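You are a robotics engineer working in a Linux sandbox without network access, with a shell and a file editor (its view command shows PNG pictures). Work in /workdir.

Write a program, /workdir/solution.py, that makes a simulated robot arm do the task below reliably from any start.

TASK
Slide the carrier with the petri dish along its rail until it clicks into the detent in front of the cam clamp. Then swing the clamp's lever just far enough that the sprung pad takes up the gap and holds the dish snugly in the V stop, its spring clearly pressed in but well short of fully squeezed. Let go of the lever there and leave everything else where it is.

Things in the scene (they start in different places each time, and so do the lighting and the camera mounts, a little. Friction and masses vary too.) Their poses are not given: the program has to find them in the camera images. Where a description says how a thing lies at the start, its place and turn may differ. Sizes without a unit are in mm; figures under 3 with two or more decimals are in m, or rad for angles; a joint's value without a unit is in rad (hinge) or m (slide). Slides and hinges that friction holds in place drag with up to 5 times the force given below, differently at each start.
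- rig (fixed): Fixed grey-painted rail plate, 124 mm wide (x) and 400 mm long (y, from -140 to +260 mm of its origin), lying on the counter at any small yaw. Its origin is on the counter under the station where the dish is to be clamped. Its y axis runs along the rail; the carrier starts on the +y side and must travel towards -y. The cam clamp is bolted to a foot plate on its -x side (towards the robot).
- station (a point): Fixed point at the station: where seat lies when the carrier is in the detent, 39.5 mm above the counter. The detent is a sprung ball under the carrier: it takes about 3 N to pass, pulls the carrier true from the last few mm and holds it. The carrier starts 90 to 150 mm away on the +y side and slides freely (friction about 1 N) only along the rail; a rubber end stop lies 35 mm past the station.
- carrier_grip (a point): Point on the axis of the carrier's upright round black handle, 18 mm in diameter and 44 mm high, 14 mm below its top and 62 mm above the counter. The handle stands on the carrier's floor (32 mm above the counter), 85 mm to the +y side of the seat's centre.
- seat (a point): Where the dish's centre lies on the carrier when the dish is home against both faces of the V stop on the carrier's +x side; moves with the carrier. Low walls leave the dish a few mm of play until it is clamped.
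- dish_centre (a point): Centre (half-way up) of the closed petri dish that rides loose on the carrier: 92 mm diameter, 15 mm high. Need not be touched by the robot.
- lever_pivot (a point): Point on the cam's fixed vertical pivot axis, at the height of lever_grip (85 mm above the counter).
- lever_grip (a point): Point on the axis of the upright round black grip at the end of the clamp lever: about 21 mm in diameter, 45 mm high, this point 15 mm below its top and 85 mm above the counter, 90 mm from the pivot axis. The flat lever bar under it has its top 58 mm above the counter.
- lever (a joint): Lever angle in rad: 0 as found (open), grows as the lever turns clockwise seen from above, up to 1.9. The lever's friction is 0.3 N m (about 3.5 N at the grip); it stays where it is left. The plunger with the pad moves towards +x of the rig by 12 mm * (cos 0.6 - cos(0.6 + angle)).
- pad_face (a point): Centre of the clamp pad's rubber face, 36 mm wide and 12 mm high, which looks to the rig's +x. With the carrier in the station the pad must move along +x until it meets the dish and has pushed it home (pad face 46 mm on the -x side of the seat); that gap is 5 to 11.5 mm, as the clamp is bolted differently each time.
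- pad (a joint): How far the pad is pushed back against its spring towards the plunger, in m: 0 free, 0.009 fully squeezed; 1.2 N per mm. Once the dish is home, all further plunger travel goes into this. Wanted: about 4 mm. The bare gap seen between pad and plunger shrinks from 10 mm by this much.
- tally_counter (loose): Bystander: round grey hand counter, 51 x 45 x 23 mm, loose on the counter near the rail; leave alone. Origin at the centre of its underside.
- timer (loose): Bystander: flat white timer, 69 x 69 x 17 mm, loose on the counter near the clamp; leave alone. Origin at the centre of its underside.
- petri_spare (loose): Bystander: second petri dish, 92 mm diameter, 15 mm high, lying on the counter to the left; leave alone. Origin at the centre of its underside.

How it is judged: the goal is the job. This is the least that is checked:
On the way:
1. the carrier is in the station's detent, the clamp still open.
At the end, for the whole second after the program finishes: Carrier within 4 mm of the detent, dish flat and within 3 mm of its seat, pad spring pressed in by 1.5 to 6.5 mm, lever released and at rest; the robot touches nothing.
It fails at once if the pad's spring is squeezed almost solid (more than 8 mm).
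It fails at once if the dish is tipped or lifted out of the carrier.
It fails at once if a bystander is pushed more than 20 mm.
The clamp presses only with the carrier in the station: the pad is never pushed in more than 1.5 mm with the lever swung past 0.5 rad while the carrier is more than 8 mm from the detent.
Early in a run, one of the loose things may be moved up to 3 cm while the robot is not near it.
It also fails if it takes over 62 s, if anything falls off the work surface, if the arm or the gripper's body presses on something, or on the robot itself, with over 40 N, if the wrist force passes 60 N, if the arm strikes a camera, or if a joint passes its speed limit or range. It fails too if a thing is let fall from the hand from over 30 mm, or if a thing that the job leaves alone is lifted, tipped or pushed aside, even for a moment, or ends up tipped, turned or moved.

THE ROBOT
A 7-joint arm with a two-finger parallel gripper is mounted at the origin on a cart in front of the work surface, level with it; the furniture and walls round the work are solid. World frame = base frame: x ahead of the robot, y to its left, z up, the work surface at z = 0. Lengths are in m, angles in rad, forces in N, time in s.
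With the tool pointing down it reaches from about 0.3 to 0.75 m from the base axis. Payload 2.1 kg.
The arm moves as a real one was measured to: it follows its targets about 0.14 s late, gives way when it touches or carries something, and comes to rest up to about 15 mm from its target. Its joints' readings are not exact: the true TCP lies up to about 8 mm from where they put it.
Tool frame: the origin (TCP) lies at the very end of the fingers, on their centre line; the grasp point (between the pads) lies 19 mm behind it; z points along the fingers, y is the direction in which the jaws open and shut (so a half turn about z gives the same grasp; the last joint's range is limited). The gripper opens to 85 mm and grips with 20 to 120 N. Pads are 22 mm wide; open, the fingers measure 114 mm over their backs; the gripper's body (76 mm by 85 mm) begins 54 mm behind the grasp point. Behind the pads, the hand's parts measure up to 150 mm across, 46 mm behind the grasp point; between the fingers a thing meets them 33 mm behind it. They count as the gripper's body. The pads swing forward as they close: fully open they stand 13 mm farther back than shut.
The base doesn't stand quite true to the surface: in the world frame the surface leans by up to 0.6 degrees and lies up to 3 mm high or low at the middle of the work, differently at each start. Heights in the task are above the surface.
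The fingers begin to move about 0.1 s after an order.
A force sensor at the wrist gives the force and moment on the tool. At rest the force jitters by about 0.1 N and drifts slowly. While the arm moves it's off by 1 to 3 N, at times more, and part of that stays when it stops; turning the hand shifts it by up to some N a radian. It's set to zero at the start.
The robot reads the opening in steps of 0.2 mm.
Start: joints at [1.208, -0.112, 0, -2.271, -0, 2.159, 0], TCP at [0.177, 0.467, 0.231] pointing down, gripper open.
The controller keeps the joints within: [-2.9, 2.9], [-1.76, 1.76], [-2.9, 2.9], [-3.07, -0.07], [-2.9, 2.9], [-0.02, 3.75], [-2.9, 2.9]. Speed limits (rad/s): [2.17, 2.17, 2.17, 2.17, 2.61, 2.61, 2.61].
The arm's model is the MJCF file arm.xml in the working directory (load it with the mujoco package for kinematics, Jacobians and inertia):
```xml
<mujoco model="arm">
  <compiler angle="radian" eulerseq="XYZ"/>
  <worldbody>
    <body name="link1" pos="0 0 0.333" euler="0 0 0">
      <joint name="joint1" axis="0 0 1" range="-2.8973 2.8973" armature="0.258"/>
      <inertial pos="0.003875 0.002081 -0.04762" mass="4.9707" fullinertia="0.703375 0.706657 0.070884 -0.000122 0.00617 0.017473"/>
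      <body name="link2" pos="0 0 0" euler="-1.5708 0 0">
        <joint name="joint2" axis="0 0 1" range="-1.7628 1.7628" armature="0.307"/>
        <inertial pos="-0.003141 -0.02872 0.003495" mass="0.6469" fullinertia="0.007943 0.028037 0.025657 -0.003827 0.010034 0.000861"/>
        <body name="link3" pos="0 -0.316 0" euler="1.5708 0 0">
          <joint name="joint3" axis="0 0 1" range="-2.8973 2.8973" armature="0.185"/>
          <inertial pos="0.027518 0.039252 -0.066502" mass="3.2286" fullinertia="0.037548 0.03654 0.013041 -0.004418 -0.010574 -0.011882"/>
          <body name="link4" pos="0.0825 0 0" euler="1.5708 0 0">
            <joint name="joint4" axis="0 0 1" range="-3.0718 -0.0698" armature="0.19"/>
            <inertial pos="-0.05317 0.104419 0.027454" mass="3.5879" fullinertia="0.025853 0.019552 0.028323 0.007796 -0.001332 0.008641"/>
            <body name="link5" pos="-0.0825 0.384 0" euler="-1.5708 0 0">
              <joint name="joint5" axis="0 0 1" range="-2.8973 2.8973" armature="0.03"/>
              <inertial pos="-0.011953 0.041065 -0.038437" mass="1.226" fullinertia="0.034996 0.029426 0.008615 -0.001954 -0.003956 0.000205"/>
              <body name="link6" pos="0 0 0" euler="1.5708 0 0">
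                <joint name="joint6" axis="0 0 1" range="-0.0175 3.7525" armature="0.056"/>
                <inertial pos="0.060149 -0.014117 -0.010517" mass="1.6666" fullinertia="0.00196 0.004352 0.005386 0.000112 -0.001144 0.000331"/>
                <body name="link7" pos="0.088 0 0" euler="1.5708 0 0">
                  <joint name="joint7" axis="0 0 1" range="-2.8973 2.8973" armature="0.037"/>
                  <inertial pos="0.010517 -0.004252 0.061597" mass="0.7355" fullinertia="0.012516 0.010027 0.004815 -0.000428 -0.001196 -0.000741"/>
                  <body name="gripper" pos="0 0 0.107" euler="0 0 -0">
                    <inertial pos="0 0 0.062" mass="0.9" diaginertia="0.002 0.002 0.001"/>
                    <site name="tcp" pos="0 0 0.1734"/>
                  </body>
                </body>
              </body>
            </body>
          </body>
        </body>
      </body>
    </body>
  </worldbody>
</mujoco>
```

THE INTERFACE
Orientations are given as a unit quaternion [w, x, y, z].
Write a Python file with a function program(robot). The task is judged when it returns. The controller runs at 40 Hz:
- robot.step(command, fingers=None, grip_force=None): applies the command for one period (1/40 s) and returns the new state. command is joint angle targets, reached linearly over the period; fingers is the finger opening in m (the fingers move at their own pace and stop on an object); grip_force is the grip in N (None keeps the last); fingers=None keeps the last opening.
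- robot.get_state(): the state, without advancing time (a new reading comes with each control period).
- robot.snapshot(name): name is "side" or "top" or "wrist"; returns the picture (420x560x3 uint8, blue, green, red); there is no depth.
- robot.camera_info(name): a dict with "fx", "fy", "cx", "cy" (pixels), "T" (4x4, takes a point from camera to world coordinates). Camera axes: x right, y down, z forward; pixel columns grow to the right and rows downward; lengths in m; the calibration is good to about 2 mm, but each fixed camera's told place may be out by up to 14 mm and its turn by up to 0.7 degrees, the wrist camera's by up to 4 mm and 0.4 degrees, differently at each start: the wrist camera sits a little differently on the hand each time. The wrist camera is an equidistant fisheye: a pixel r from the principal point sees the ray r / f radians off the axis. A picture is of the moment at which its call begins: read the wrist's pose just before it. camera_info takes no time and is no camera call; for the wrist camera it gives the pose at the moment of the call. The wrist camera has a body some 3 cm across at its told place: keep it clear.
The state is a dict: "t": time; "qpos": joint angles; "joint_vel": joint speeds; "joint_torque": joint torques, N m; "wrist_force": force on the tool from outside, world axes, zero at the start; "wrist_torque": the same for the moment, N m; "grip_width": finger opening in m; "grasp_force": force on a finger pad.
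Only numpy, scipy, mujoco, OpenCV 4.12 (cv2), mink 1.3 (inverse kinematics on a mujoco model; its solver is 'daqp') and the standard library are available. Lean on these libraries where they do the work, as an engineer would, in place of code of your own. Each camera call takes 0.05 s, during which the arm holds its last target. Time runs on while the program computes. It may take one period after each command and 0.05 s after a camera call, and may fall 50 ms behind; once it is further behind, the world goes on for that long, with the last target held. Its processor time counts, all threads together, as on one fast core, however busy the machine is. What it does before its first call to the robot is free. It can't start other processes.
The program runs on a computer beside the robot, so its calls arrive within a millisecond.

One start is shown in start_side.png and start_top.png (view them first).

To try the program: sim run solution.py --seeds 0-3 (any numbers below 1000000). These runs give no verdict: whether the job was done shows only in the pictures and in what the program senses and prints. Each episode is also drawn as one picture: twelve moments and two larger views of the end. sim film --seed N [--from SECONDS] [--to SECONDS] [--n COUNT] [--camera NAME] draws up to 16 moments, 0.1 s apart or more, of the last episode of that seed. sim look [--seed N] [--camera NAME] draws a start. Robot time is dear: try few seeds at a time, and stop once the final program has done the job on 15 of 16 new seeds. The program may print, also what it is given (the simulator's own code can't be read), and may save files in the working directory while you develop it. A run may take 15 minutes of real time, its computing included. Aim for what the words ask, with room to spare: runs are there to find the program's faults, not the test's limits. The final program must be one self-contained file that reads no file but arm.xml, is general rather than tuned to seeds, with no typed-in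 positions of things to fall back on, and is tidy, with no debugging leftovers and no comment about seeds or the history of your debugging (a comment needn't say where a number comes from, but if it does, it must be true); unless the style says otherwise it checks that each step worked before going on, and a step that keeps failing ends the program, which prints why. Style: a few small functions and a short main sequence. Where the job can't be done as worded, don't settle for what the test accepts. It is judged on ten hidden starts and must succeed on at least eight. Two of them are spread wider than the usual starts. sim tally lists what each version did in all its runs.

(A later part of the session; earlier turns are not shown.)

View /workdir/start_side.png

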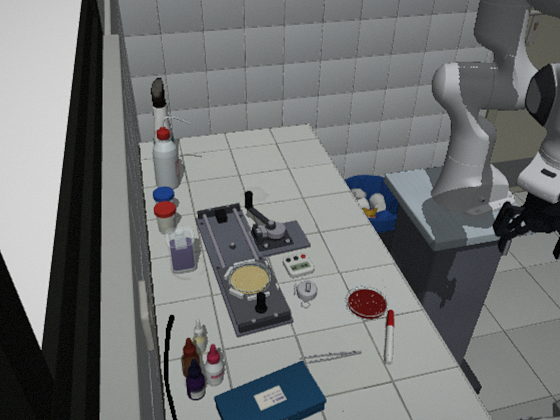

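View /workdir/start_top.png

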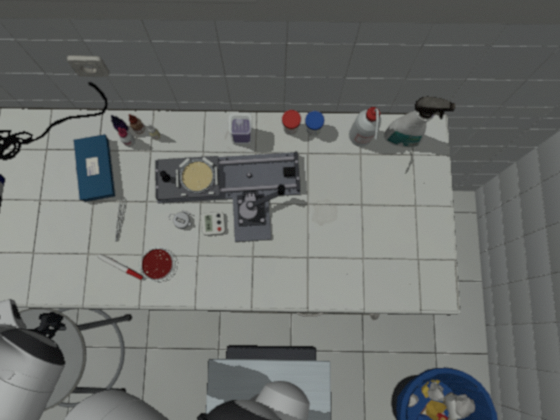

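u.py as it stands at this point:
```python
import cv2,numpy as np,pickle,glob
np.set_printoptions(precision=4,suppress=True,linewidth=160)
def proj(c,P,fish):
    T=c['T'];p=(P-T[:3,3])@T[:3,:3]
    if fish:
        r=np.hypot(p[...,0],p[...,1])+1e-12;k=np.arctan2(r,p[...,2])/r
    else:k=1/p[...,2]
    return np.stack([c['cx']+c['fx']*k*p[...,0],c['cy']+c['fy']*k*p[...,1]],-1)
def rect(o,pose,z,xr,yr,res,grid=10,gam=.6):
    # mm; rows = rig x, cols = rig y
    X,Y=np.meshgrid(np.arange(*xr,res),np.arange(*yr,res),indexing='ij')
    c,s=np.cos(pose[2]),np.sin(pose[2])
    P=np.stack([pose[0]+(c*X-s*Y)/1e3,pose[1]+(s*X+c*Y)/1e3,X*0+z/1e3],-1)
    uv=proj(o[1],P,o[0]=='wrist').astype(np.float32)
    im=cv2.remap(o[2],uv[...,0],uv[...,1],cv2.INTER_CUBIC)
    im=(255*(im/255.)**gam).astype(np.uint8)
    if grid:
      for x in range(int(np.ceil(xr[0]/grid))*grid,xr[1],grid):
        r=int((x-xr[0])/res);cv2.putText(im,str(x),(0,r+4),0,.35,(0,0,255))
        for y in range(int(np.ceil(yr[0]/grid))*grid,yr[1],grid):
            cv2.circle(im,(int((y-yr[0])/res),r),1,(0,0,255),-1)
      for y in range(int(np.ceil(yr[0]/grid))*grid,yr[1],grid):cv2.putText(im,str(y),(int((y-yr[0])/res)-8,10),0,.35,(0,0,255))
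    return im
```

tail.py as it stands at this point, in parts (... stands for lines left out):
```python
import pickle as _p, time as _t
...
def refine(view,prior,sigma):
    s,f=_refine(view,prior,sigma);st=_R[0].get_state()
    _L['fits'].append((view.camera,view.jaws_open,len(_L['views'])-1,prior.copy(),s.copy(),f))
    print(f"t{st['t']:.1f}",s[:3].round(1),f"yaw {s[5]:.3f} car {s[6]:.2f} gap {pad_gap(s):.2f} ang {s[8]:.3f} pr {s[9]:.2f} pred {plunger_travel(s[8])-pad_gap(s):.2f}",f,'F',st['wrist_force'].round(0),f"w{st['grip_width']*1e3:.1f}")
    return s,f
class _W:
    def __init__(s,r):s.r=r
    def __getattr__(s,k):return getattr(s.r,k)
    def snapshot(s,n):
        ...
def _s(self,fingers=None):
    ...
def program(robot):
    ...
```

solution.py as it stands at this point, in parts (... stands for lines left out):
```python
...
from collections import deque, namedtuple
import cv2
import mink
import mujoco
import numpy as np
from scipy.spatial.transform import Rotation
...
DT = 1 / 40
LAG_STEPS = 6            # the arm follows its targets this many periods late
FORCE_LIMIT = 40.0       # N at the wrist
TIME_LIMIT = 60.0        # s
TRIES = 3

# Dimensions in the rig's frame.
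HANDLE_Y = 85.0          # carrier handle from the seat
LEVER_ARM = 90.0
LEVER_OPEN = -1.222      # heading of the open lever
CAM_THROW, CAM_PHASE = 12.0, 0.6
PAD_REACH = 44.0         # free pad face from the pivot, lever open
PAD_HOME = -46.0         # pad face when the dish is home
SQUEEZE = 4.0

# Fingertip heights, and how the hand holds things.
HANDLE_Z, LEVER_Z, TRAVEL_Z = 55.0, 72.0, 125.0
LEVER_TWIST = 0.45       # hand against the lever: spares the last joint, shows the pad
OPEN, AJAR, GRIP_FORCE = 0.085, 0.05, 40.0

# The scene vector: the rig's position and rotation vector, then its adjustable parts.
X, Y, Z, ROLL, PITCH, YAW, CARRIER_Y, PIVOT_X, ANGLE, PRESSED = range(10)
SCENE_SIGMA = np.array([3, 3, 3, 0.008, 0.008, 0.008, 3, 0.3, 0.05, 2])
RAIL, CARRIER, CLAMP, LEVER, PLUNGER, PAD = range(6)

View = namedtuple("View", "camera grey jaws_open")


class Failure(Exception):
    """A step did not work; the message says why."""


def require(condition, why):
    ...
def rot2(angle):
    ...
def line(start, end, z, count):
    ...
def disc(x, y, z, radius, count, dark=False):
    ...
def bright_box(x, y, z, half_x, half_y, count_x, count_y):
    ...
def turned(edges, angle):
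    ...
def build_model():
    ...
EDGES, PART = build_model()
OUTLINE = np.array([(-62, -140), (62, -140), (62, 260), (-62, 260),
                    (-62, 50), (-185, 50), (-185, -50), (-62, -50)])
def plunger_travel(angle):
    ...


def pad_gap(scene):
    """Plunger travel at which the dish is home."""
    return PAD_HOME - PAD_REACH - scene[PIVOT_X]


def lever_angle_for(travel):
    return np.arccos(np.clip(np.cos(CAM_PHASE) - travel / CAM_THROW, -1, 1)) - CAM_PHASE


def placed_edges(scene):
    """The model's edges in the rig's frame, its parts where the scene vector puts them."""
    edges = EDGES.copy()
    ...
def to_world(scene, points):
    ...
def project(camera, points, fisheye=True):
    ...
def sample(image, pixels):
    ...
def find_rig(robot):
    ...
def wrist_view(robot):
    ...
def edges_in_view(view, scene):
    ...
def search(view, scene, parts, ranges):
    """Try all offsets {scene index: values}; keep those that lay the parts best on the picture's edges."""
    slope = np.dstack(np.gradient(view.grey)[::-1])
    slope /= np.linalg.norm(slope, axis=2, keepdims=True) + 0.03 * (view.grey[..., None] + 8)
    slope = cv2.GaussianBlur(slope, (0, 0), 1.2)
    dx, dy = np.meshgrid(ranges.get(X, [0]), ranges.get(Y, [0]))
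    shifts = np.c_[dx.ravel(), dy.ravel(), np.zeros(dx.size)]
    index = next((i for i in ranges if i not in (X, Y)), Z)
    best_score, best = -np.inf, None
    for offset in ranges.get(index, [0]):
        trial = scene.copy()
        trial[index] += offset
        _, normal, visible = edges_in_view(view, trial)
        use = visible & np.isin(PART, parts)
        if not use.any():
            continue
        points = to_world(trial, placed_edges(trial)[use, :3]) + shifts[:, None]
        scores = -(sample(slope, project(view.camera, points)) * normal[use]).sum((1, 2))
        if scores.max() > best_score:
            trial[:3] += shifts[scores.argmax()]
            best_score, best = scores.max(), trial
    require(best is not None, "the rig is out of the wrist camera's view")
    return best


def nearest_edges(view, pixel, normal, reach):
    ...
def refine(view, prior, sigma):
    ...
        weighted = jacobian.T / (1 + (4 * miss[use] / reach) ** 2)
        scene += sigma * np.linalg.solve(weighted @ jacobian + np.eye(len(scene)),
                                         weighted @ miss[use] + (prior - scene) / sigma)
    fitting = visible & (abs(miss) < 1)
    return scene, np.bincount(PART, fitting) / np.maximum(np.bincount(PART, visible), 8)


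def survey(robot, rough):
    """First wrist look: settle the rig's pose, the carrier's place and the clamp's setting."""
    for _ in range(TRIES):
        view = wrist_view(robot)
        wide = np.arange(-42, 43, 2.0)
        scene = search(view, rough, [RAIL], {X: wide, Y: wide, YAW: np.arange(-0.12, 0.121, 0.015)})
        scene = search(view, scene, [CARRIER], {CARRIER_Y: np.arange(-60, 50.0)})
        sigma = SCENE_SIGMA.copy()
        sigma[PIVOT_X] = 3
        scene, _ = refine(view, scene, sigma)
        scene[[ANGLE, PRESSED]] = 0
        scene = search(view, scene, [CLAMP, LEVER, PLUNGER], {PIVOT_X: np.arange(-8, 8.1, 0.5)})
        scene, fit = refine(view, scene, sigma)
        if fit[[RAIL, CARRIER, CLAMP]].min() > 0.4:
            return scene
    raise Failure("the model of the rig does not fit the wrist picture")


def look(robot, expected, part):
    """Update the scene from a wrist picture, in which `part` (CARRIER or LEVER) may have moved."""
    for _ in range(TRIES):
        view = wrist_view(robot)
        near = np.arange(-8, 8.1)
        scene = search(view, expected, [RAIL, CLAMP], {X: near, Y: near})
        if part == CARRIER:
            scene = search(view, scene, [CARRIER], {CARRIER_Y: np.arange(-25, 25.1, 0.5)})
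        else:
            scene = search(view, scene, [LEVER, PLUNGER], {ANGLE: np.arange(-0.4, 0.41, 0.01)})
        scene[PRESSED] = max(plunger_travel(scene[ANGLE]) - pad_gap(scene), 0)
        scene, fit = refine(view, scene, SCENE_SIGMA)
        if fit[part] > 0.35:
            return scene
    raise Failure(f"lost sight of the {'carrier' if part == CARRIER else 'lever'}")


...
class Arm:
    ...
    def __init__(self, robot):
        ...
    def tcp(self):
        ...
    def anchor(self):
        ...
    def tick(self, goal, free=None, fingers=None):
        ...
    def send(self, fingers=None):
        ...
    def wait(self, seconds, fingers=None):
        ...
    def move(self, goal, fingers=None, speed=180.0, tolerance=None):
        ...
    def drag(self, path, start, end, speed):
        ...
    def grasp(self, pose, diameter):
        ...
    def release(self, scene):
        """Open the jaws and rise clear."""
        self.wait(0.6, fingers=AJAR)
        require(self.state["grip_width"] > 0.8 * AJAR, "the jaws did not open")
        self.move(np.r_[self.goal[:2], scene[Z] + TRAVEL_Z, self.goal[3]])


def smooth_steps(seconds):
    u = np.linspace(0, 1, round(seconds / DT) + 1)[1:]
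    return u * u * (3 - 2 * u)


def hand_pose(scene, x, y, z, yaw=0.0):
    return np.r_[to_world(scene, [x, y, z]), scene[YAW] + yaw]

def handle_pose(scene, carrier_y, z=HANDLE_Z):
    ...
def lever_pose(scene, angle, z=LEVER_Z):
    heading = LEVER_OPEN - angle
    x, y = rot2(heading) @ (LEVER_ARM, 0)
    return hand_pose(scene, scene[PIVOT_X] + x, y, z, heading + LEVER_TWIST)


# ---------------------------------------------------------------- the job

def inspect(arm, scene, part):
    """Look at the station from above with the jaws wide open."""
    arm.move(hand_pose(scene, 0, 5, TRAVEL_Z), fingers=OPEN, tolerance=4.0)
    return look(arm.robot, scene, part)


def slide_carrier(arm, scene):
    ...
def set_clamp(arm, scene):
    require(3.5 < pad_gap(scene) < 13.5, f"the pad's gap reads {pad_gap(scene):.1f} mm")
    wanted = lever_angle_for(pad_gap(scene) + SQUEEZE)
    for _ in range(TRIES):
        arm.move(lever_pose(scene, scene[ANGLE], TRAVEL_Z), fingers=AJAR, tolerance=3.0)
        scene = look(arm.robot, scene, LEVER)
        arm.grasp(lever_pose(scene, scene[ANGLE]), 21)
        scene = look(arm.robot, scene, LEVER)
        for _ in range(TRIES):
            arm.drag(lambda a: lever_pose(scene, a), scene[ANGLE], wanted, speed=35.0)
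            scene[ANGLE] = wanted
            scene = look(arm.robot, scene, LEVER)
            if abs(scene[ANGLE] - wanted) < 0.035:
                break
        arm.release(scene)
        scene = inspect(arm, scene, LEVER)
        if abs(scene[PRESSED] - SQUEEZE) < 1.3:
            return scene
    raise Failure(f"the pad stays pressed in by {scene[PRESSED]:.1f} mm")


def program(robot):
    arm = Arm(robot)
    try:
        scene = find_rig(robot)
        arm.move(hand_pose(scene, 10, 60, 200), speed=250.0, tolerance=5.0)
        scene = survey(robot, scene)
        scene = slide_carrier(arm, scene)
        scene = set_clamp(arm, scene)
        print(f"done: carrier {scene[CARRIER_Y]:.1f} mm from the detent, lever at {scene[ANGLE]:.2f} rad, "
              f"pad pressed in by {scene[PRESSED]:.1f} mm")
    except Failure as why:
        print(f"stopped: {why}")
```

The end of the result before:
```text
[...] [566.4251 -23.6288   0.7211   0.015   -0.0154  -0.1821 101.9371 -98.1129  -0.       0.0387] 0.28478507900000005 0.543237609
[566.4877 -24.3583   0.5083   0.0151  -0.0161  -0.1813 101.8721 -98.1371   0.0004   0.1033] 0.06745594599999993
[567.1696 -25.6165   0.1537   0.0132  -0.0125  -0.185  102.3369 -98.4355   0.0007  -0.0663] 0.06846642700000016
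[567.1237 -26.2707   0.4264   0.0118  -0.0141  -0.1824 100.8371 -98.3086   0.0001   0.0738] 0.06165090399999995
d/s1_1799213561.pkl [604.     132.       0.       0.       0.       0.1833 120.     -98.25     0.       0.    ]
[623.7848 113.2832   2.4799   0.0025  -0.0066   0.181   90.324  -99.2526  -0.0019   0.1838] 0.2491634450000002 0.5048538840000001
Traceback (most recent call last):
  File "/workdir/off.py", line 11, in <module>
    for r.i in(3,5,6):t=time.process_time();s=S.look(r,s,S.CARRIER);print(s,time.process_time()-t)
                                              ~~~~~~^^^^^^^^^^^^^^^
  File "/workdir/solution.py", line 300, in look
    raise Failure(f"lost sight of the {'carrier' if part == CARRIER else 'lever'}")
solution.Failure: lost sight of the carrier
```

```bash
cd /workdir; cat solution.py tail.py > dbg.py; sim run dbg.py --seeds 4-5
```

```text
seed 4: ran (55.36 s, 0.91 s of it while the program computed)
  peaks (forces smoothed over 0.04 s; joint_speed as a share of its limit): {'wrist_N': 12.14, 'joint_speed': 0.48}
  printed:
    t4.3 [626.4 -11.8   1.4] yaw -0.165 car 122.16 gap 7.27 ang -0.000 pr -0.18 pred -7.27 [0.81 0.98 0.97 0.9  0.97 1.  ] F [0. 1. 0.] w85.5
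    t4.3 [626.4 -11.8   1.4] yaw -0.165 car 122.15 gap 7.24 ang -0.001 pr -0.19 pred -7.25 [0.81 0.98 0.97 0.9  0.97 1.  ] F [0. 1. 0.] w85.5
    t7.0 [626.1 -10.9   0.4] yaw -0.166 car 122.15 gap 7.22 ang -0.002 pr 0.78 pred -7.24 [0.78 0.92 0.77 1.   1.   0.12] F [ 1.  1. -0.] w50.0
    t9.5 [627.   -5.7   0.2] yaw -0.167 car 118.84 gap 7.22 ang -0.002 pr 0.00 pred -7.24 [0.6  0.86 0.   0.   0.   0.  ] F [-3.  1.  2.] w16.9
    t13.1 [625.7 -12.5   0.8] yaw -0.167 car -1.01 gap 7.18 ang -0.011 pr -0.17 pred -7.25 [0.75 0.86 0.7  0.61 1.   1.  ] F [ 1.  3. -0.] w16.9
    t14.4 [625.7 -12.4   0.8] yaw -0.167 car -0.51 gap 7.17 ang -0.012 pr -0.12 pred -7.24 [0.75 0.88 0.71 0.64 1.   1.  ] F [ 1.  2. -2.] w16.9
    t17.1 [625.9 -12.8   1.2] yaw -0.165 car -0.01 gap 7.21 ang 0.001 pr -0.13 pred -7.20 [0.82 0.92 0.96 0.89 1.   1.  ] F [0. 1. 0.] w84.9
    t19.7 [625.7 -13.9   1.4] yaw -0.165 car -0.17 gap 7.05 ang -0.003 pr 0.04 pred -7.07 [0.71 0.89 0.87 0.79 1.   1.  ] F [1. 1. 0.] w50.0
    t23.2 [625.4 -14.2   1.2] yaw -0.166 car -0.22 gap 6.84 ang -0.004 pr 0.10 pred -6.87 [0.78 0.89 0.84 0.84 1.   1.  ] F [ 2. -0. -2.] w19.5
    t27.2 [624.6 -14.8   0.6] yaw -0.165 car 0.12 gap 6.91 ang 1.081 pr 2.72 pred 4.31 [0.72 0.86 0.75 0.84 0.91 0.67] F [ 9. -8.  1.] w19.5
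    t31.2 [626.1 -12.9   1.2] yaw -0.165 car 0.03 gap 7.26 ang 1.087 pr 2.36 pred 4.03 [0.85 0.94 0.85 0.77 0.91 1.  ] F [ 0.  1. -0.] w84.9
    t34.0 [624.9 -14.4   1.1] yaw -0.165 car -0.00 gap 7.05 ang 1.079 pr 2.53 pred 4.15 [0.75 0.91 0.8  0.82 1.   1.  ] F [ 1.  1. -0.] w50.0
    t37.5 [624.9 -14.9   0.7] yaw -0.166 car 0.06 gap 6.99 ang 1.078 pr 2.74 pred 4.20 [0.71 0.87 0.77 0.84 0.94 0.67] F [ 5.  2. -5.] w19.5
    t38.8 [624.8 -14.9   0.7] yaw -0.166 car 0.06 gap 6.98 ang 1.079 pr 2.72 pred 4.21 [0.71 0.87 0.77 0.81 1.   0.67] F [ 3.  1. -2.] w19.5
    t42.6 [626.1 -12.9   1.1] yaw -0.165 car 0.03 gap 7.28 ang 1.082 pr 2.37 pred 3.96 [0.86 0.92 0.86 0.83 1.   1.  ] F [0. 1. 0.] w84.9
    t45.3 [624.9 -14.3   1.1] yaw -0.165 car -0.04 gap 7.07 ang 1.075 pr 2.58 pred 4.09 [0.75 0.91 0.79 0.83 1.   0.92] F [ 1.  1. -0.] w50.0
    t48.9 [624.9 -14.9   0.8] yaw -0.166 car 0.11 gap 6.99 ang 1.074 pr 2.70 pred 4.16 [0.68 0.86 0.77 0.86 0.94 0.67] F [ 5.  2. -5.] w19.5
    t50.2 [624.8 -14.9   0.8] yaw -0.166 car 0.13 gap 6.94 ang 1.073 pr 2.71 pred 4.20 [0.69 0.87 0.77 0.88 0.94 0.67] F [ 3.  0. -2.] w19.5
    t54.1 [626.  -12.9   1.2] yaw -0.165 car 0.02 gap 7.26 ang 1.079 pr 2.40 pred 3.94 [0.85 0.94 0.85 0.8  1.   1.  ] F [ 0.  1. -0.] w84.9
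    stopped: the pad stays pressed in by 2.4 mm
    d/r_1799214120_503894.pkl
seed 5: ran (58.82 s, 0.94 s of it while the program computed)
  peaks (forces smoothed over 0.04 s; joint_speed as a share of its limit): {'wrist_N': 10.33, 'joint_speed': 0.49}
  printed:
    t4.5 [594.9 -74.   -1.3] yaw -0.090 car 149.22 gap 10.61 ang 0.002 pr 0.27 pred -10.60 [0.81 0.97 0.96 0.89 1.   1.  ] F [ 1. -1. -0.] w85.5
    t4.5 [595.  -74.   -1.4] yaw -0.090 car 149.27 gap 10.63 ang 0.001 pr 0.24 pred -10.62 [0.81 0.97 0.96 0.89 1.   1.  ] F [ 1. -1. -0.] w85.5
    t7.7 [593.4 -72.6  -2.6] yaw -0.092 car 149.01 gap 10.58 ang 0.001 pr 0.00 pred -10.57 [0.82 0.92 0.73 0.   0.   0.  ] F [ 0. -0. -0.] w50.0
    t11.3 [593.8 -69.6  -2.7] yaw -0.091 car 149.11 gap 10.58 ang 0.001 pr 0.00 pred -10.57 [0.78 0.91 0.   0.   0.   0.  ] F [ 1. -0.  0.] w17.1
    t15.6 [594.3 -75.2  -1.7] yaw -0.092 car -0.37 gap 10.53 ang -0.010 pr -0.06 pred -10.60 [0.76 0.89 0.58 0.76 1.   0.92] F [ 1.  1. -1.] w17.1
    t18.6 [595.  -75.4  -1.5] yaw -0.091 car 0.04 gap 10.64 ang 0.000 pr -0.10 pred -10.64 [0.85 0.91 0.94 0.85 1.   1.  ] F [ 1. -0.  0.] w84.9
    t21.2 [596.9 -76.   -1.1] yaw -0.091 car -0.12 gap 10.46 ang -0.004 pr -0.04 pred -10.49 [0.79 0.94 0.87 0.86 1.   1.  ] F [ 1. -1.  0.] w50.0
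    t24.8 [596.5 -76.3  -1.2] yaw -0.091 car -0.16 gap 10.24 ang 0.001 pr -0.04 pred -10.24 [0.8  0.93 0.83 0.84 1.   1.  ] F [ 1. -4. -4.] w19.3
    t29.6 [598.2 -79.2  -1.6] yaw -0.091 car 0.16 gap 10.37 ang 1.372 pr 2.71 pred 4.22 [0.72 0.8  0.7  0.86 0.97 0.92] F [ 5. -7.  1.] w19.3
    t33.7 [595.1 -75.5  -1.6] yaw -0.091 car 0.08 gap 10.72 ang 1.381 pr 2.56 pred 3.97 [0.85 0.92 0.86 0.82 1.   1.  ] F [ 1. -1. -0.] w84.9
    t36.6 [598.7 -78.6  -1.2] yaw -0.090 car 0.02 gap 10.47 ang 1.374 pr 2.59 pred 4.14 [0.77 0.92 0.74 0.83 0.97 1.  ] F [ 0. -1. -0.] w50.0
    t40.2 [598.4 -79.2  -1.6] yaw -0.091 car 0.11 gap 10.46 ang 1.360 pr 2.56 pred 4.00 [0.7  0.77 0.71 0.83 1.   0.92] F [ 5. -1. -7.] w19.3
    t41.5 [598.4 -79.3  -1.6] yaw -0.092 car 0.15 gap 10.46 ang 1.360 pr 2.55 pred 4.00 [0.72 0.79 0.69 0.86 1.   0.92] F [ 2. -2.  0.] w19.3
    t45.6 [595.1 -75.5  -1.6] yaw -0.091 car 0.07 gap 10.73 ang 1.368 pr 2.38 pred 3.82 [0.85 0.94 0.86 0.84 1.   1.  ] F [ 1. -0. -0.] w84.9
    t48.4 [598.7 -78.6  -1.1] yaw -0.090 car 0.10 gap 10.44 ang 1.362 pr 2.47 pred 4.04 [0.77 0.92 0.77 0.83 1.   1.  ] F [ 0. -1.  0.] w50.0
    t52.0 [598.4 -79.2  -1.6] yaw -0.091 car 0.09 gap 10.44 ang 1.349 pr 2.48 pred 3.90 [0.73 0.84 0.7  0.88 1.   0.92] F [ 5. -1. -7.] w19.3
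    t53.4 [598.4 -79.2  -1.6] yaw -0.092 car 0.12 gap 10.45 ang 1.348 pr 2.42 pred 3.87 [0.72 0.78 0.69 0.84 1.   0.92] F [ 1. -4.  1.] w19.3
    t57.5 [595.1 -75.5  -1.6] yaw -0.091 car 0.07 gap 10.73 ang 1.360 pr 2.32 pred 3.73 [0.85 0.94 0.86 0.88 1.   1.  ] F [ 1. -0. -0.] w84.9
    stopped: the pad stays pressed in by 2.3 mm
    d/r_1799214121_503894.pkl
seed 4 drawn, picture: /workdir/pics/film_8_4.png
seed 5 drawn, picture: /workdir/pics/film_8_5.png
2 run
```

```bash
cd /workdir; cat > t2.py <<'E'
from u import *
import solution as S
def rr(L,i,z,xr,yr,res=.08):
    c,jo,vi,pr,s,f=L['fits'][i];im=L['views'][vi][2]
    X,Y=np.meshgrid(np.arange(*xr,res),np.arange(*yr,res),indexing='ij')
    uv=S.project(c,S.to_world(s,np.stack([X,Y,X*0+z],-1).reshape(-1,3))).reshape(*X.shape,2).astype(np.float32)
    im=(255*(cv2.remap(im,uv,None,cv2.INTER_CUBIC)/255.)**.6).astype(np.uint8)
    for x in range(xr[0],xr[1],2):
        r=int((x-xr[0])/res);cv2.putText(im,str(x),(0,r+4),0,.35,(0,0,255));cv2.line(im,(28,r),(60,r),(0,0,255));cv2.line(im,(im.shape[1]//2-3,r),(im.shape[1]//2+3,r),(0,0,255))
    return im
if __name__=='__main__':
  A,B=[pickle.load(open(f,'rb')) for f in sorted(glob.glob('d/r_*'))]
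  cv2.imwrite('m.png',np.vstack([np.hstack([rr(L,i,46,(-84,-36),(-22,22)) for i in I]) for L,I in((A,(6,9,10)),(B,(5,8,9)))]))
  cv2.imwrite('m0.png',np.hstack([rr(L,i,46,(-80,64),(-62,62),.15) for L,i in((A,10),(B,9))]))
E
python t2.py
```

View /workdir/m.png

View /workdir/m0.png

View /workdir/pics/film_8_5.png

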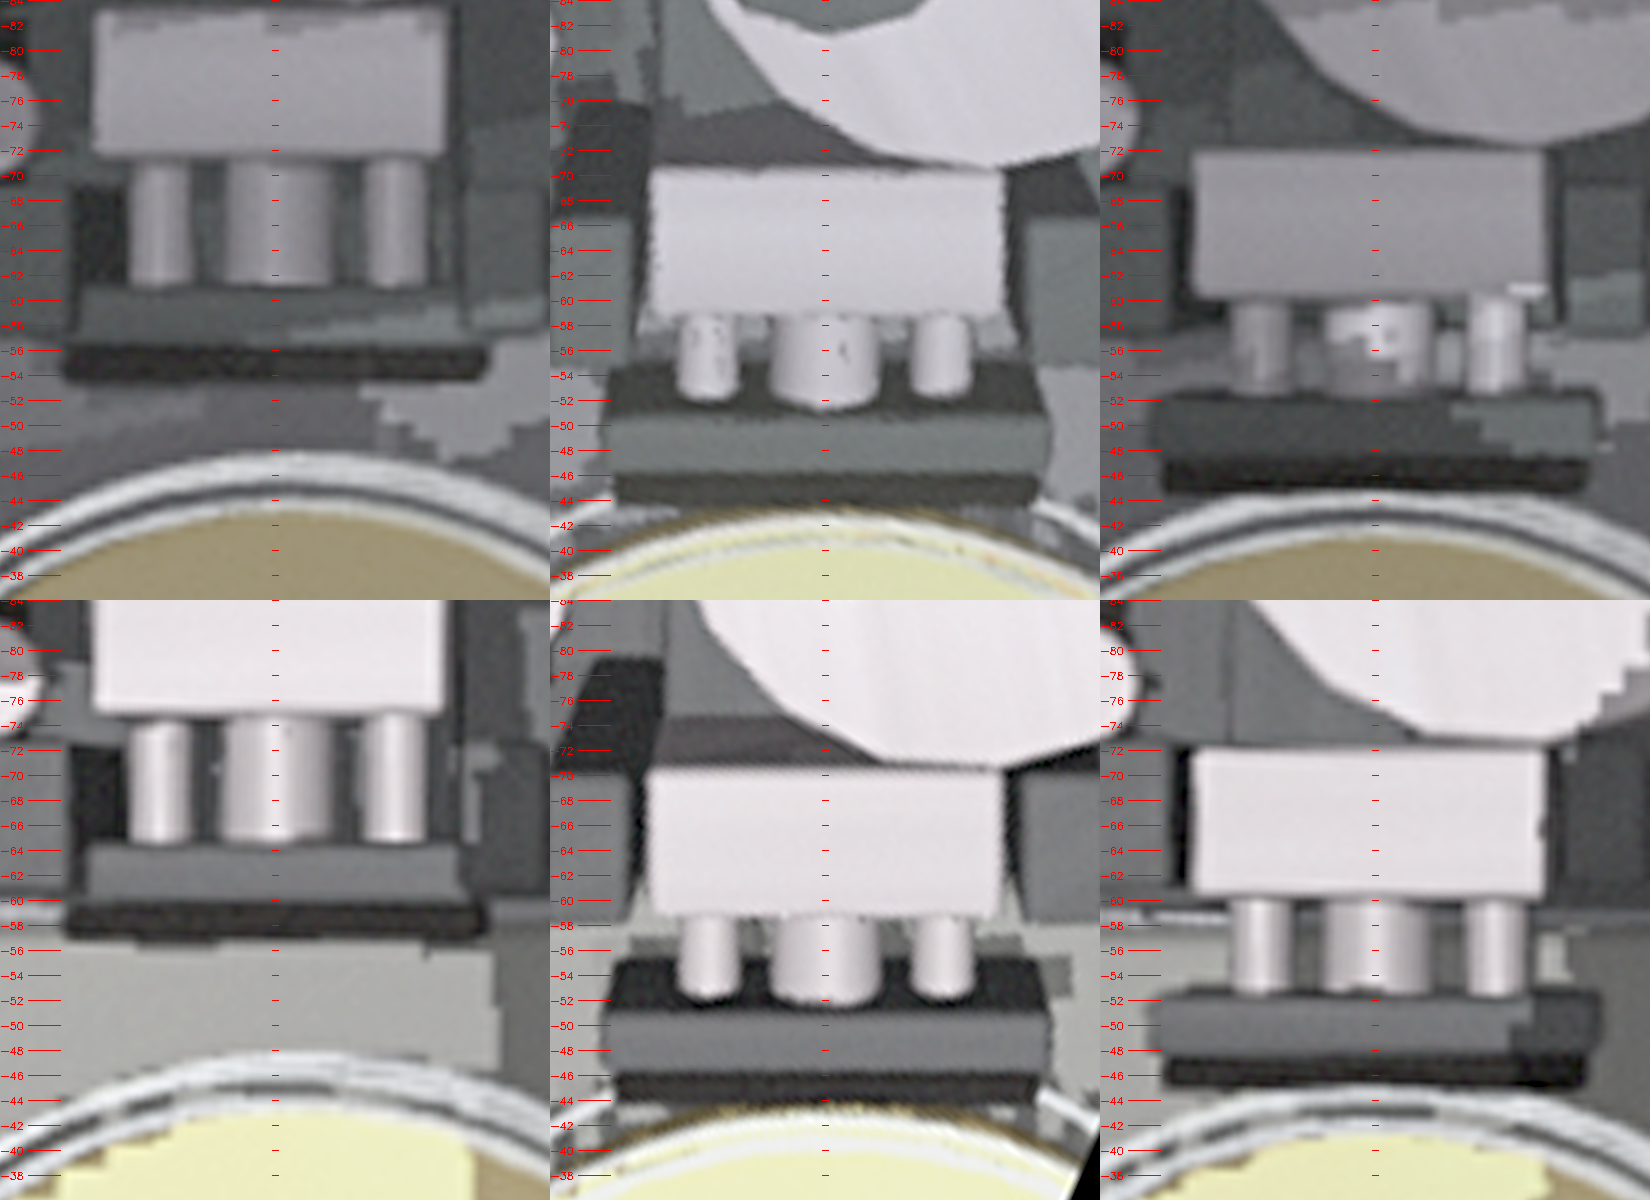

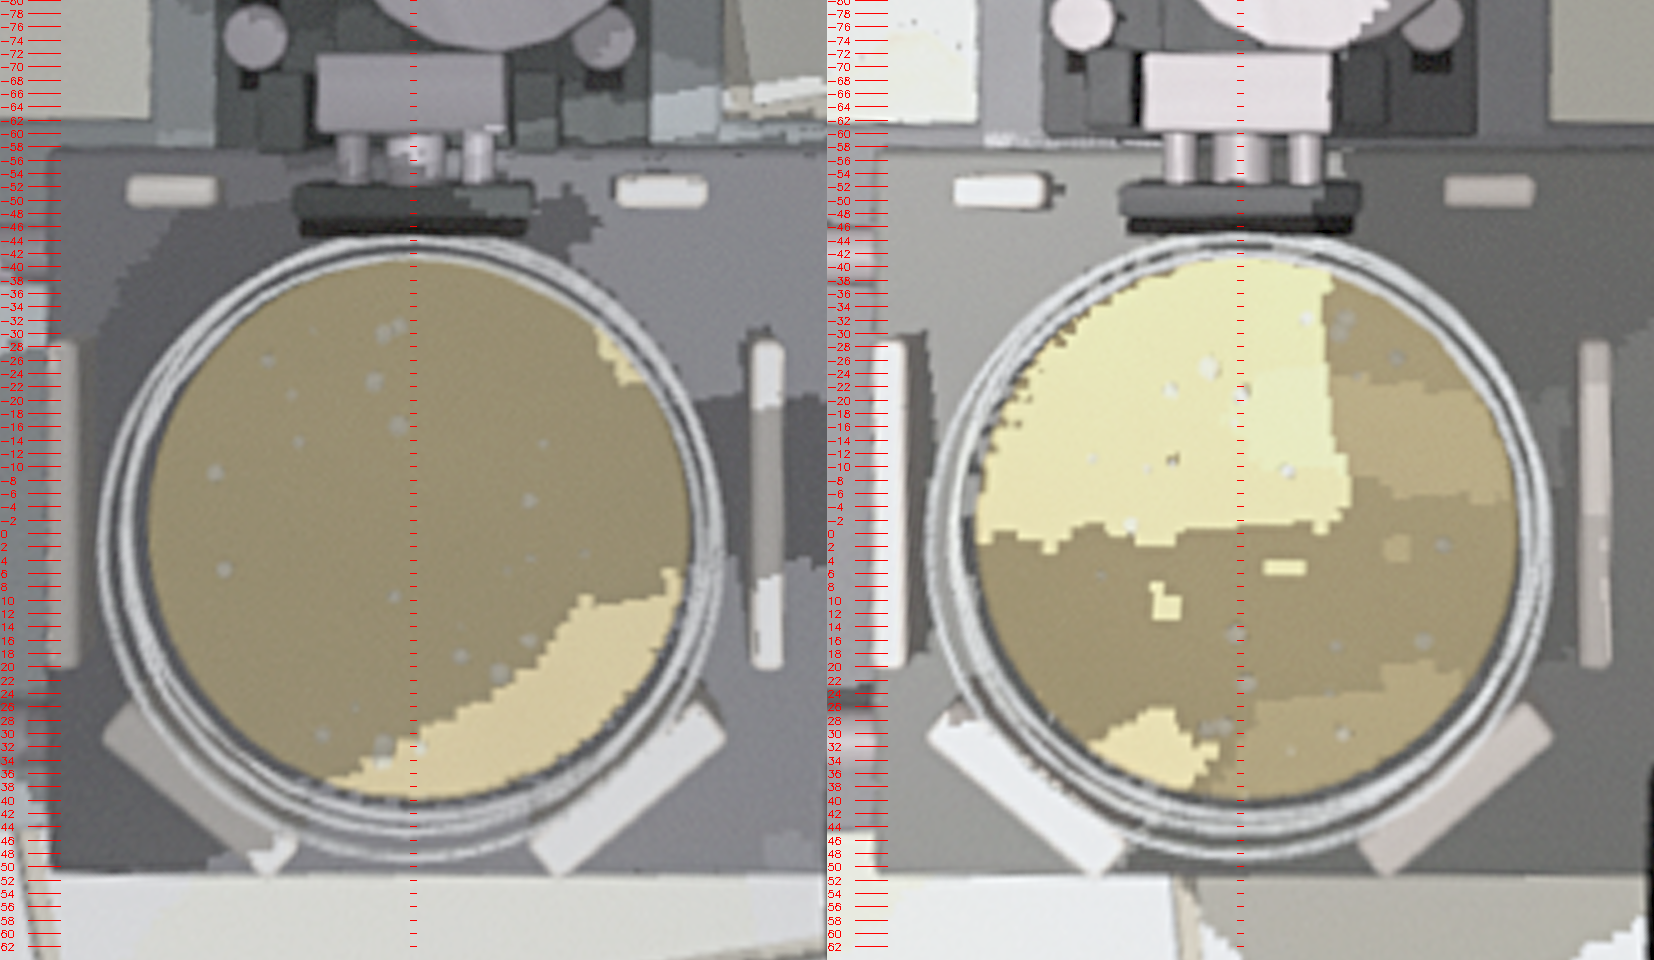

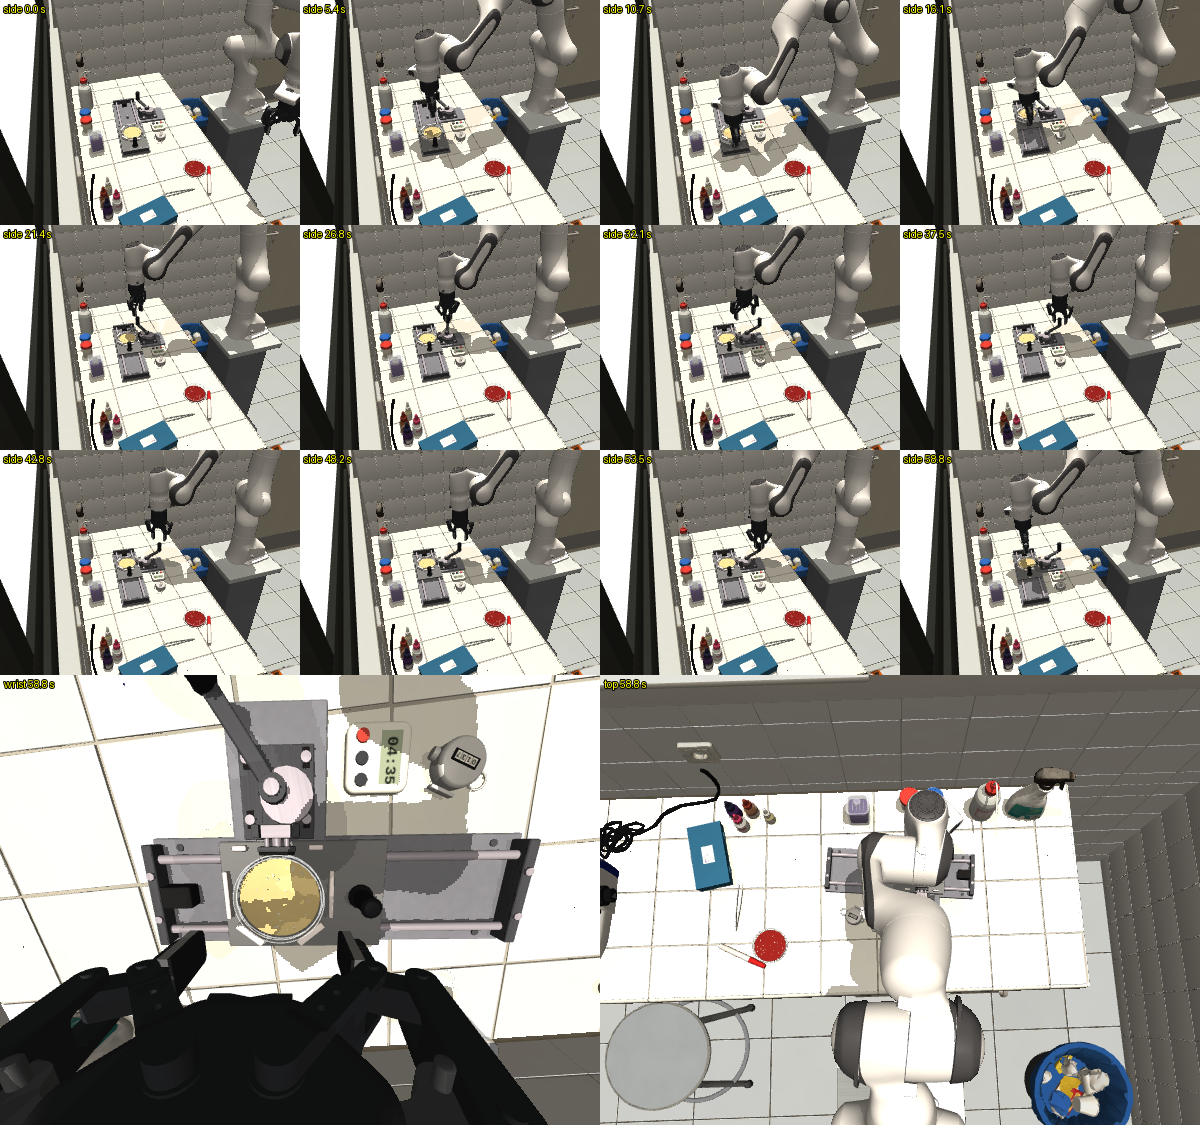

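```bash
cd /workdir; python - <<'E'
s=open('solution.py').read()
def R(a,b):
    global s
    assert s.count(a)==1,a
    s=s.replace(a,b)
R('''PAD_HOME = -46.0         # pad face when the dish is home
''','''PAD_HOME = -46.0         # pad face when the dish is home
SLACK = 1.5              # further plunger travel that does not show as squeeze
''')
R('''def lever_angle_for(travel):
''','''def expected_squeeze(scene):
    """Negative while the plunger has still some way to go."""
    return plunger_travel(scene[ANGLE]) - pad_gap(scene) - SLACK


def wanted_angle(scene):
    """Lever angle for the wanted squeeze, going by the squeeze seen once the pad presses."""
    squeeze = scene[PRESSED] if scene[PRESSED] > 1.5 else expected_squeeze(scene)
    travel = plunger_travel(scene[ANGLE]) + SQUEEZE - squeeze
''')
R('''    index = next(''','''    distance = np.linalg.norm(shifts, axis=1)
    favour = 1 - 0.25 * (distance / max(distance.max(), 1)) ** 2   # decides where edges leave it open
    index = next(''')
R("scores = -(sample(","scores = -favour * (sample(")
R('''def survey(robot, rough):
    """First wrist look: settle the rig's pose, the carrier's place and the clamp's setting."""
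    for _ in range(TRIES):
        view = wrist_view(robot)
        wide = np.arange(-42, 43, 2.0)
        scene = search(view, rough, [RAIL], {X: wide, Y: wide, YAW: np.arange(-0.12, 0.121, 0.015)})
        scene = search(view, scene, [CARRIER], {CARRIER_Y: np.arange(-60, 50.0)})
        sigma = SCENE_SIGMA.copy()
        sigma[PIVOT_X] = 3
        scene, _ = refine(view, scene, sigma)
        scene[[ANGLE, PRESSED]] = 0
        scene = search(view, scene, [CLAMP, LEVER, PLUNGER], {PIVOT_X: np.arange(-8, 8.1, 0.5)})
        scene, fit = refine(view, scene, sigma)
        if fit[[RAIL, CARRIER, CLAMP]].min() > 0.4:
            return scene
    raise Failure("the model of the rig does not fit the wrist picture")
''','''def first_fit(view, rough):
    """From the rough fix, settle the rig's pose, the carrier's place and the clamp's setting."""
    wide = np.arange(-44, 45, 2.0)
    scene = search(view, rough, [RAIL], {X: wide, Y: wide, YAW: np.arange(-0.12, 0.121, 0.015)})
    scene = search(view, scene, [CARRIER], {CARRIER_Y: np.arange(-70, 50.0)})
    sigma = SCENE_SIGMA.copy()
    sigma[PIVOT_X] = 3
    scene, _ = refine(view, scene, sigma)
    scene[[PIVOT_X, ANGLE, PRESSED]] = rough[[PIVOT_X, ANGLE, PRESSED]]
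    scene = search(view, scene, [CLAMP, LEVER, PLUNGER], {PIVOT_X: np.arange(-8, 8.1, 0.5)})
    return refine(view, scene, sigma)
''')
R('''def look(robot, expected, part):
    """Update the scene from a wrist picture, in which `part` (CARRIER or LEVER) may have moved."""''',
'''def look(robot, expected, *parts):
    """Update the scene from a wrist picture that must show `parts`; the carrier or lever may have moved."""''')
R("if part == CARRIER:","if CARRIER in parts:")
R("max(plunger_travel(scene[ANGLE]) - pad_gap(scene), 0)","max(expected_squeeze(scene), 0)")
R("if fit[part] > 0.35:","if fit[list(parts)].min() > 0.35:")
R('''f"lost sight of the {'carrier' if part == CARRIER else 'lever'}"''','''"cannot make out the " + " and ".join(PART_NAMES[p] for p in parts)''')
R("RAIL, CARRIER, CLAMP, LEVER, PLUNGER, PAD = range(6)\n",'''RAIL, CARRIER, CLAMP, LEVER, PLUNGER, PAD = range(6)
PART_NAMES = ("rail", "carrier", "clamp", "lever", "plunger", "pad")
''')
R('''def inspect(arm, scene, part):''','''def survey(arm, rough):
    """Look at the whole rig, from another place if the model does not fit."""
    for x, y, z in ((10, 60, 200), (30, 30, 230), (0, 90, 230)):
        arm.move(hand_pose(rough, x, y, z), speed=250.0, tolerance=5.0)
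        scene, fit = first_fit(wrist_view(arm.robot), rough)
        if fit[[RAIL, CARRIER, CLAMP]].min() > 0.5:
            return scene
    raise Failure("the model of the rig does not fit the wrist pictures")


def inspect(arm, scene, *parts):''')
R("return look(arm.robot, scene, part)","return look(arm.robot, scene, *parts)")
R("    wanted = lever_angle_for(pad_gap(scene) + SQUEEZE)\n","")
R("            arm.drag(lambda a:","            wanted = wanted_angle(scene)\n            arm.drag(lambda a:")
R("abs(scene[ANGLE] - wanted) < 0.035","abs(scene[PRESSED] - SQUEEZE) < 0.5")
R("inspect(arm, scene, LEVER)","inspect(arm, scene, LEVER, PAD)")
R('''        if abs(scene[PRESSED] - SQUEEZE) < 1.3:
''','''        require(abs(scene[CARRIER_Y]) < 3.0, "the carrier has left the detent")
        if abs(scene[PRESSED] - SQUEEZE) < 1.0:
            require(scene[PRESSED] - expected_squeeze(scene) < 1.5, "the dish has stopped short of the V")
''')
R('''        scene = find_rig(robot)
        arm.move(hand_pose(scene, 10, 60, 200), speed=250.0, tolerance=5.0)
        scene = survey(robot, scene)
''','''        scene = survey(arm, find_rig(robot))
''')
R('''        print(f"stopped: {why}")
''','''        print(f"stopped: {why}")
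        arm.give_up()
''')
R('''

def smooth_steps''','''
    def give_up(self):
        """Stop pushing and let go."""
        here = np.array(self.state["qpos"])
        for share in smooth_steps(0.8):
            self.robot.step(self.commanded.q + share * (here - self.commanded.q), AJAR)


def smooth_steps''')
open('solution.py','w').write(s)
E
sed -i 's/pred {plunger_travel(s\[8\])-pad_gap(s):.2f}/pred {expected_squeeze(s):.2f}/' tail.py
cat solution.py tail.py > dbg.py; sim run dbg.py --seeds 0-3
```

```text
seed 0: ran (34.33 s, 0.93 s of it while the program computed)
  peaks (forces smoothed over 0.04 s; joint_speed as a share of its limit): {'wrist_N': 12.73, 'joint_speed': 0.46}
  printed:
    t4.7 [ 579.3 -168.4    4.9] yaw -0.193 car 145.70 gap 6.30 ang 0.002 pr -0.13 pred -7.78 [0.7  0.86 0.98 0.86 0.85 1.  ] F [ 1. -1. -0.] w85.5
    t4.7 [ 579.1 -168.3    5.1] yaw -0.193 car 145.54 gap 6.10 ang 0.001 pr -0.16 pred -7.59 [0.72 0.93 0.98 0.86 0.85 1.  ] F [ 1. -1. -0.] w85.5
    t6.7 [ 578.5 -166.8    4.4] yaw -0.194 car 145.34 gap 6.06 ang 0.001 pr 0.00 pred -7.55 [0.82 0.72 0.75 0.   0.   0.  ] F [ 1. -1.  0.] w50.0
    t9.1 [ 578.5 -166.9    4.5] yaw -0.195 car 147.43 gap 6.06 ang 0.001 pr 0.00 pred -7.55 [1.   0.69 0.   0.   0.   0.  ] F [-1. -1.  3.] w16.9
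    t13.3 [ 578.5 -168.2    4.9] yaw -0.195 car -4.34 gap 6.03 ang -0.010 pr -0.24 pred -7.59 [0.6  0.7  0.61 0.71 0.76 1.  ] F [ 0. -2. -1.] w16.9
    t14.6 [ 578.5 -168.1    4.9] yaw -0.195 car -0.06 gap 6.01 ang -0.012 pr -0.18 pred -7.59 [0.59 0.69 0.59 0.74 0.65 1.  ] F [-0. -3. -0.] w16.9
    t17.5 [ 578.8 -169.     4.8] yaw -0.193 car -0.05 gap 6.06 ang 0.003 pr -0.17 pred -7.55 [0.77 0.76 0.94 0.82 0.79 1.  ] F [ 1. -2. -0.] w84.9
    t20.2 [ 577.7 -172.3    4.6] yaw -0.193 car -0.05 gap 5.82 ang -0.004 pr -0.01 pred -7.34 [0.76 0.91 0.87 0.76 0.97 1.  ] F [ 1. -2.  0.] w50.0
    t23.8 [ 577.5 -172.3    4.3] yaw -0.192 car -0.24 gap 5.60 ang 0.004 pr 0.05 pred -7.08 [0.68 0.87 0.78 0.62 0.79 1.  ] F [ 2. -3. -2.] w19.3
    t27.8 [ 573.5 -174.5    3.8] yaw -0.194 car 0.15 gap 5.62 ang 1.033 pr 3.42 pred 3.53 [0.65 0.84 0.77 0.88 0.88 0.75] F [ 9. -9.  0.] w19.3
    t29.2 [ 573.4 -174.5    3.8] yaw -0.194 car 0.11 gap 5.65 ang 1.081 pr 3.98 pred 4.07 [0.68 0.85 0.75 0.89 0.91 0.67] F [  9. -10.   0.] w19.3
    t33.0 [ 578.7 -169.2    4.9] yaw -0.193 car -0.05 gap 6.01 ang 1.093 pr 3.60 pred 3.85 [0.77 0.84 0.78 0.87 0.82 1.  ] F [ 1. -1.  0.] w84.9
    done: carrier -0.1 mm from the detent, lever at 1.09 rad, pad pressed in by 3.6 mm
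    d/r_1799214253_503894.pkl
seed 1: ran (32.37 s, 0.88 s of it while the program computed)
  peaks (forces smoothed over 0.04 s; joint_speed as a share of its limit): {'wrist_N': 9.76, 'joint_speed': 0.49}
  printed:
    t3.8 [624.1 114.8   1.6] yaw 0.180 car 91.24 gap 9.06 ang -0.000 pr -0.11 pred -10.56 [0.78 0.94 0.87 0.9  0.94 1.  ] F [-1.  0. -0.] w85.5
    t3.8 [624.1 114.8   1.6] yaw 0.180 car 91.26 gap 9.05 ang -0.000 pr -0.13 pred -10.55 [0.78 0.94 0.87 0.9  0.94 0.92] F [-1.  0. -0.] w85.5
    t6.6 [623.6 115.    1. ] yaw 0.179 car 91.19 gap 9.03 ang -0.005 pr -0.08 pred -10.56 [0.77 0.88 0.62 0.7  1.   0.75] F [-1.  0.  0.] w50.0
    t9.1 [622.4 118.8   1.1] yaw 0.177 car 86.52 gap 8.91 ang -0.005 pr 0.00 pred -10.45 [0.62 0.84 0.36 0.   0.   0.  ] F [-3. -1.  2.] w16.9
    t12.1 [623.5 113.7   1.3] yaw 0.178 car -1.97 gap 8.88 ang -0.010 pr 0.01 pred -10.45 [0.65 0.79 0.56 0.78 1.   0.83] F [-1.  1. -0.] w16.9
    t13.3 [623.5 113.9   1.3] yaw 0.178 car -0.05 gap 8.83 ang -0.011 pr -0.10 pred -10.41 [0.58 0.82 0.55 0.74 1.   0.75] F [ 1. -0. -0.] w16.9
    t16.1 [624.1 113.5   1.5] yaw 0.180 car 0.02 gap 9.00 ang 0.001 pr 0.13 pred -10.50 [0.79 0.83 0.95 0.86 1.   0.92] F [-1. -0.  0.] w84.9
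    t18.7 [622.2 110.8   1.7] yaw 0.179 car -0.02 gap 8.91 ang -0.007 pr -0.10 pred -10.46 [0.64 0.91 0.87 0.76 0.94 1.  ] F [-1.  0. -0.] w50.0
    t22.3 [621.9 110.4   1.7] yaw 0.179 car -0.24 gap 8.69 ang -0.004 pr -0.01 pred -10.22 [0.63 0.9  0.85 0.67 0.97 1.  ] F [ 0.  2. -1.] w19.3
    t27.0 [617.4 111.8   1.1] yaw 0.179 car 0.13 gap 8.86 ang 1.315 pr 3.58 pred 3.60 [0.69 0.8  0.69 0.81 0.88 0.67] F [ 5. -4.  0.] w19.3
    t31.1 [624.2 113.4   1.6] yaw 0.180 car 0.01 gap 9.01 ang 1.319 pr 3.30 pred 3.48 [0.82 0.89 0.8  0.75 1.   1.  ] F [-1.  0.  0.] w84.9
    done: carrier 0.0 mm from the detent, lever at 1.32 rad, pad pressed in by 3.3 mm
    d/r_1799214249_503894.pkl
seed 2: ran (34.45 s, 0.92 s of it while the program computed)
  peaks (forces smoothed over 0.04 s; joint_speed as a share of its limit): {'wrist_N': 14.37, 'joint_speed': 0.49}
  printed:
    t4.3 [567.7 -25.    0.1] yaw -0.185 car 102.28 gap 8.68 ang 0.001 pr -0.22 pred -10.18 [0.8  0.95 0.93 0.88 1.   1.  ] F [-0. -0.  0.] w85.5
    t4.3 [567.7 -25.    0.1] yaw -0.185 car 102.33 gap 8.68 ang 0.000 pr -0.25 pred -10.18 [0.8  0.96 0.93 0.88 1.   1.  ] F [-0. -0.  0.] w85.5
    t7.3 [566.5 -24.6  -1.1] yaw -0.186 car 102.06 gap 8.57 ang -0.005 pr -0.40 pred -10.11 [0.79 0.86 0.58 0.85 0.79 0.92] F [-0. -0.  0.] w50.0
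    t9.8 [567.4 -21.4  -1.1] yaw -0.186 car 101.23 gap 8.49 ang -0.005 pr 0.00 pred -10.02 [0.61 0.82 0.31 0.   0.   0.  ] F [-2.  0.  1.] w16.9
    t13.1 [567.  -26.4  -0.4] yaw -0.187 car -1.88 gap 8.49 ang -0.015 pr -0.22 pred -10.09 [0.73 0.79 0.65 0.62 1.   1.  ] F [ 1.  0. -0.] w16.9
    t14.4 [567.  -26.3  -0.4] yaw -0.187 car -0.05 gap 8.49 ang -0.017 pr -0.28 pred -10.11 [0.72 0.84 0.62 0.59 1.   1.  ] F [ 2. -0. -3.] w16.9
    t17.1 [567.7 -26.6   0.1] yaw -0.185 car 0.13 gap 8.59 ang -0.001 pr -0.02 pred -10.09 [0.74 0.91 0.92 0.86 1.   1.  ] F [-0.  0. -0.] w84.9
    t19.8 [567.2 -30.9   0.9] yaw -0.185 car 0.06 gap 8.37 ang -0.003 pr -0.11 pred -9.90 [0.75 0.9  0.85 0.8  1.   1.  ] F [-1. -0.  0.] w50.0
    t23.3 [566.7 -31.5   1.1] yaw -0.185 car -0.08 gap 8.27 ang 0.065 pr 0.09 pred -9.31 [0.76 0.89 0.69 0.45 1.   1.  ] F [ 1. -0. -4.] w19.3
    t27.7 [561.4 -33.5   0.3] yaw -0.185 car 0.24 gap 8.31 ang 1.255 pr 3.34 pred 3.46 [0.71 0.75 0.66 0.84 0.91 0.67] F [  6. -12.   1.] w19.3
    t29.1 [561.2 -33.4   0.2] yaw -0.185 car 0.29 gap 8.36 ang 1.312 pr 4.01 pred 4.06 [0.69 0.75 0.66 0.89 0.91 0.67] F [  6. -12.   0.] w19.3
    t33.1 [567.7 -26.8   0.3] yaw -0.185 car 0.10 gap 8.58 ang 1.324 pr 3.81 pred 3.97 [0.79 0.91 0.79 0.77 0.97 1.  ] F [-1. -0.  0.] w84.9
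    done: carrier 0.1 mm from the detent, lever at 1.32 rad, pad pressed in by 3.8 mm
    d/r_1799214251_503894.pkl
seed 3: ran (35.55 s, 1.02 s of it while the program computed)
  peaks (forces smoothed over 0.04 s; joint_speed as a share of its limit): {'wrist_N': 12.38, 'joint_speed': 0.5}
  printed:
    t4.5 [627.9 -31.1   2.5] yaw 0.031 car 96.47 gap 10.42 ang 0.001 pr -4.82 pred -11.92 [0.82 0.87 0.98 0.88 0.82 1.  ] F [-0. -1.  0.] w85.5
    t4.5 [628.  -31.1   2.5] yaw 0.032 car 96.51 gap 10.45 ang -0.000 pr -0.16 pred -11.96 [0.82 0.87 0.98 0.88 0.85 1.  ] F [-0. -1.  0.] w85.5
    t6.3 [627.  -30.3   1.9] yaw 0.030 car 96.32 gap 10.34 ang -0.003 pr 0.12 pred -11.86 [0.72 0.84 0.59 0.78 0.88 1.  ] F [ 0. -0. -0.] w50.0
    t10.0 [626.7 -30.7   1.8] yaw 0.029 car 97.72 gap 10.37 ang -0.003 pr 0.00 pred -11.88 [0.63 0.75 0.67 0.   0.   0.  ] F [ 0. -1. -1.] w16.9
    t13.2 [627.2 -31.4   2.6] yaw 0.030 car -5.35 gap 10.27 ang -0.011 pr 0.13 pred -11.84 [0.58 0.59 0.61 0.71 1.   0.92] F [ 0. -1. -0.] w16.9
    t14.6 [627.1 -31.3   2.4] yaw 0.030 car 0.34 gap 10.25 ang -0.013 pr 0.12 pred -11.84 [0.55 0.64 0.57 0.76 1.   1.  ] F [ 0. -2. -0.] w16.9
    t17.4 [627.8 -32.    2.4] yaw 0.031 car 0.02 gap 10.39 ang 0.000 pr -0.18 pred -11.89 [0.81 0.73 0.95 0.78 0.74 1.  ] F [-0. -0. -0.] w84.9
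    t20.1 [627.7 -33.6   2.6] yaw 0.033 car -0.27 gap 10.10 ang -0.004 pr -0.19 pred -11.63 [0.72 0.84 0.87 0.75 0.62 1.  ] F [-0.  0. -0.] w50.0
    t23.7 [627.3 -33.7   2.4] yaw 0.033 car -0.48 gap 9.82 ang 0.004 pr -0.02 pred -11.29 [0.66 0.87 0.79 0.61 0.71 1.  ] F [ 1. -1. -2.] w19.3
    t28.6 [625.5 -35.2   1.6] yaw 0.030 car 0.23 gap 9.91 ang 1.426 pr 3.41 pred 3.77 [0.72 0.93 0.74 0.86 0.91 0.75] F [  7. -10.   1.] w19.3
    t30.0 [625.5 -35.2   1.6] yaw 0.030 car 0.22 gap 9.95 ang 1.479 pr 3.88 pred 4.29 [0.74 0.94 0.75 0.86 0.94 0.75] F [  6. -10.   0.] w19.3
    t34.2 [627.8 -32.    2.4] yaw 0.032 car -0.08 gap 10.35 ang 1.481 pr 3.53 pred 3.92 [0.86 0.79 0.88 0.81 0.68 1.  ] F [ 0. -0. -0.] w84.9
    done: carrier -0.1 mm from the detent, lever at 1.48 rad, pad pressed in by 3.5 mm
    d/r_1799214252_503894.pkl
seed 0 drawn, picture: /workdir/pics/film_12_0.png
seed 1 drawn, picture: /workdir/pics/film_12_1.png
seed 2 drawn, picture: /workdir/pics/film_12_2.png
seed 3 drawn, picture: /workdir/pics/film_12_3.png
4 run
```

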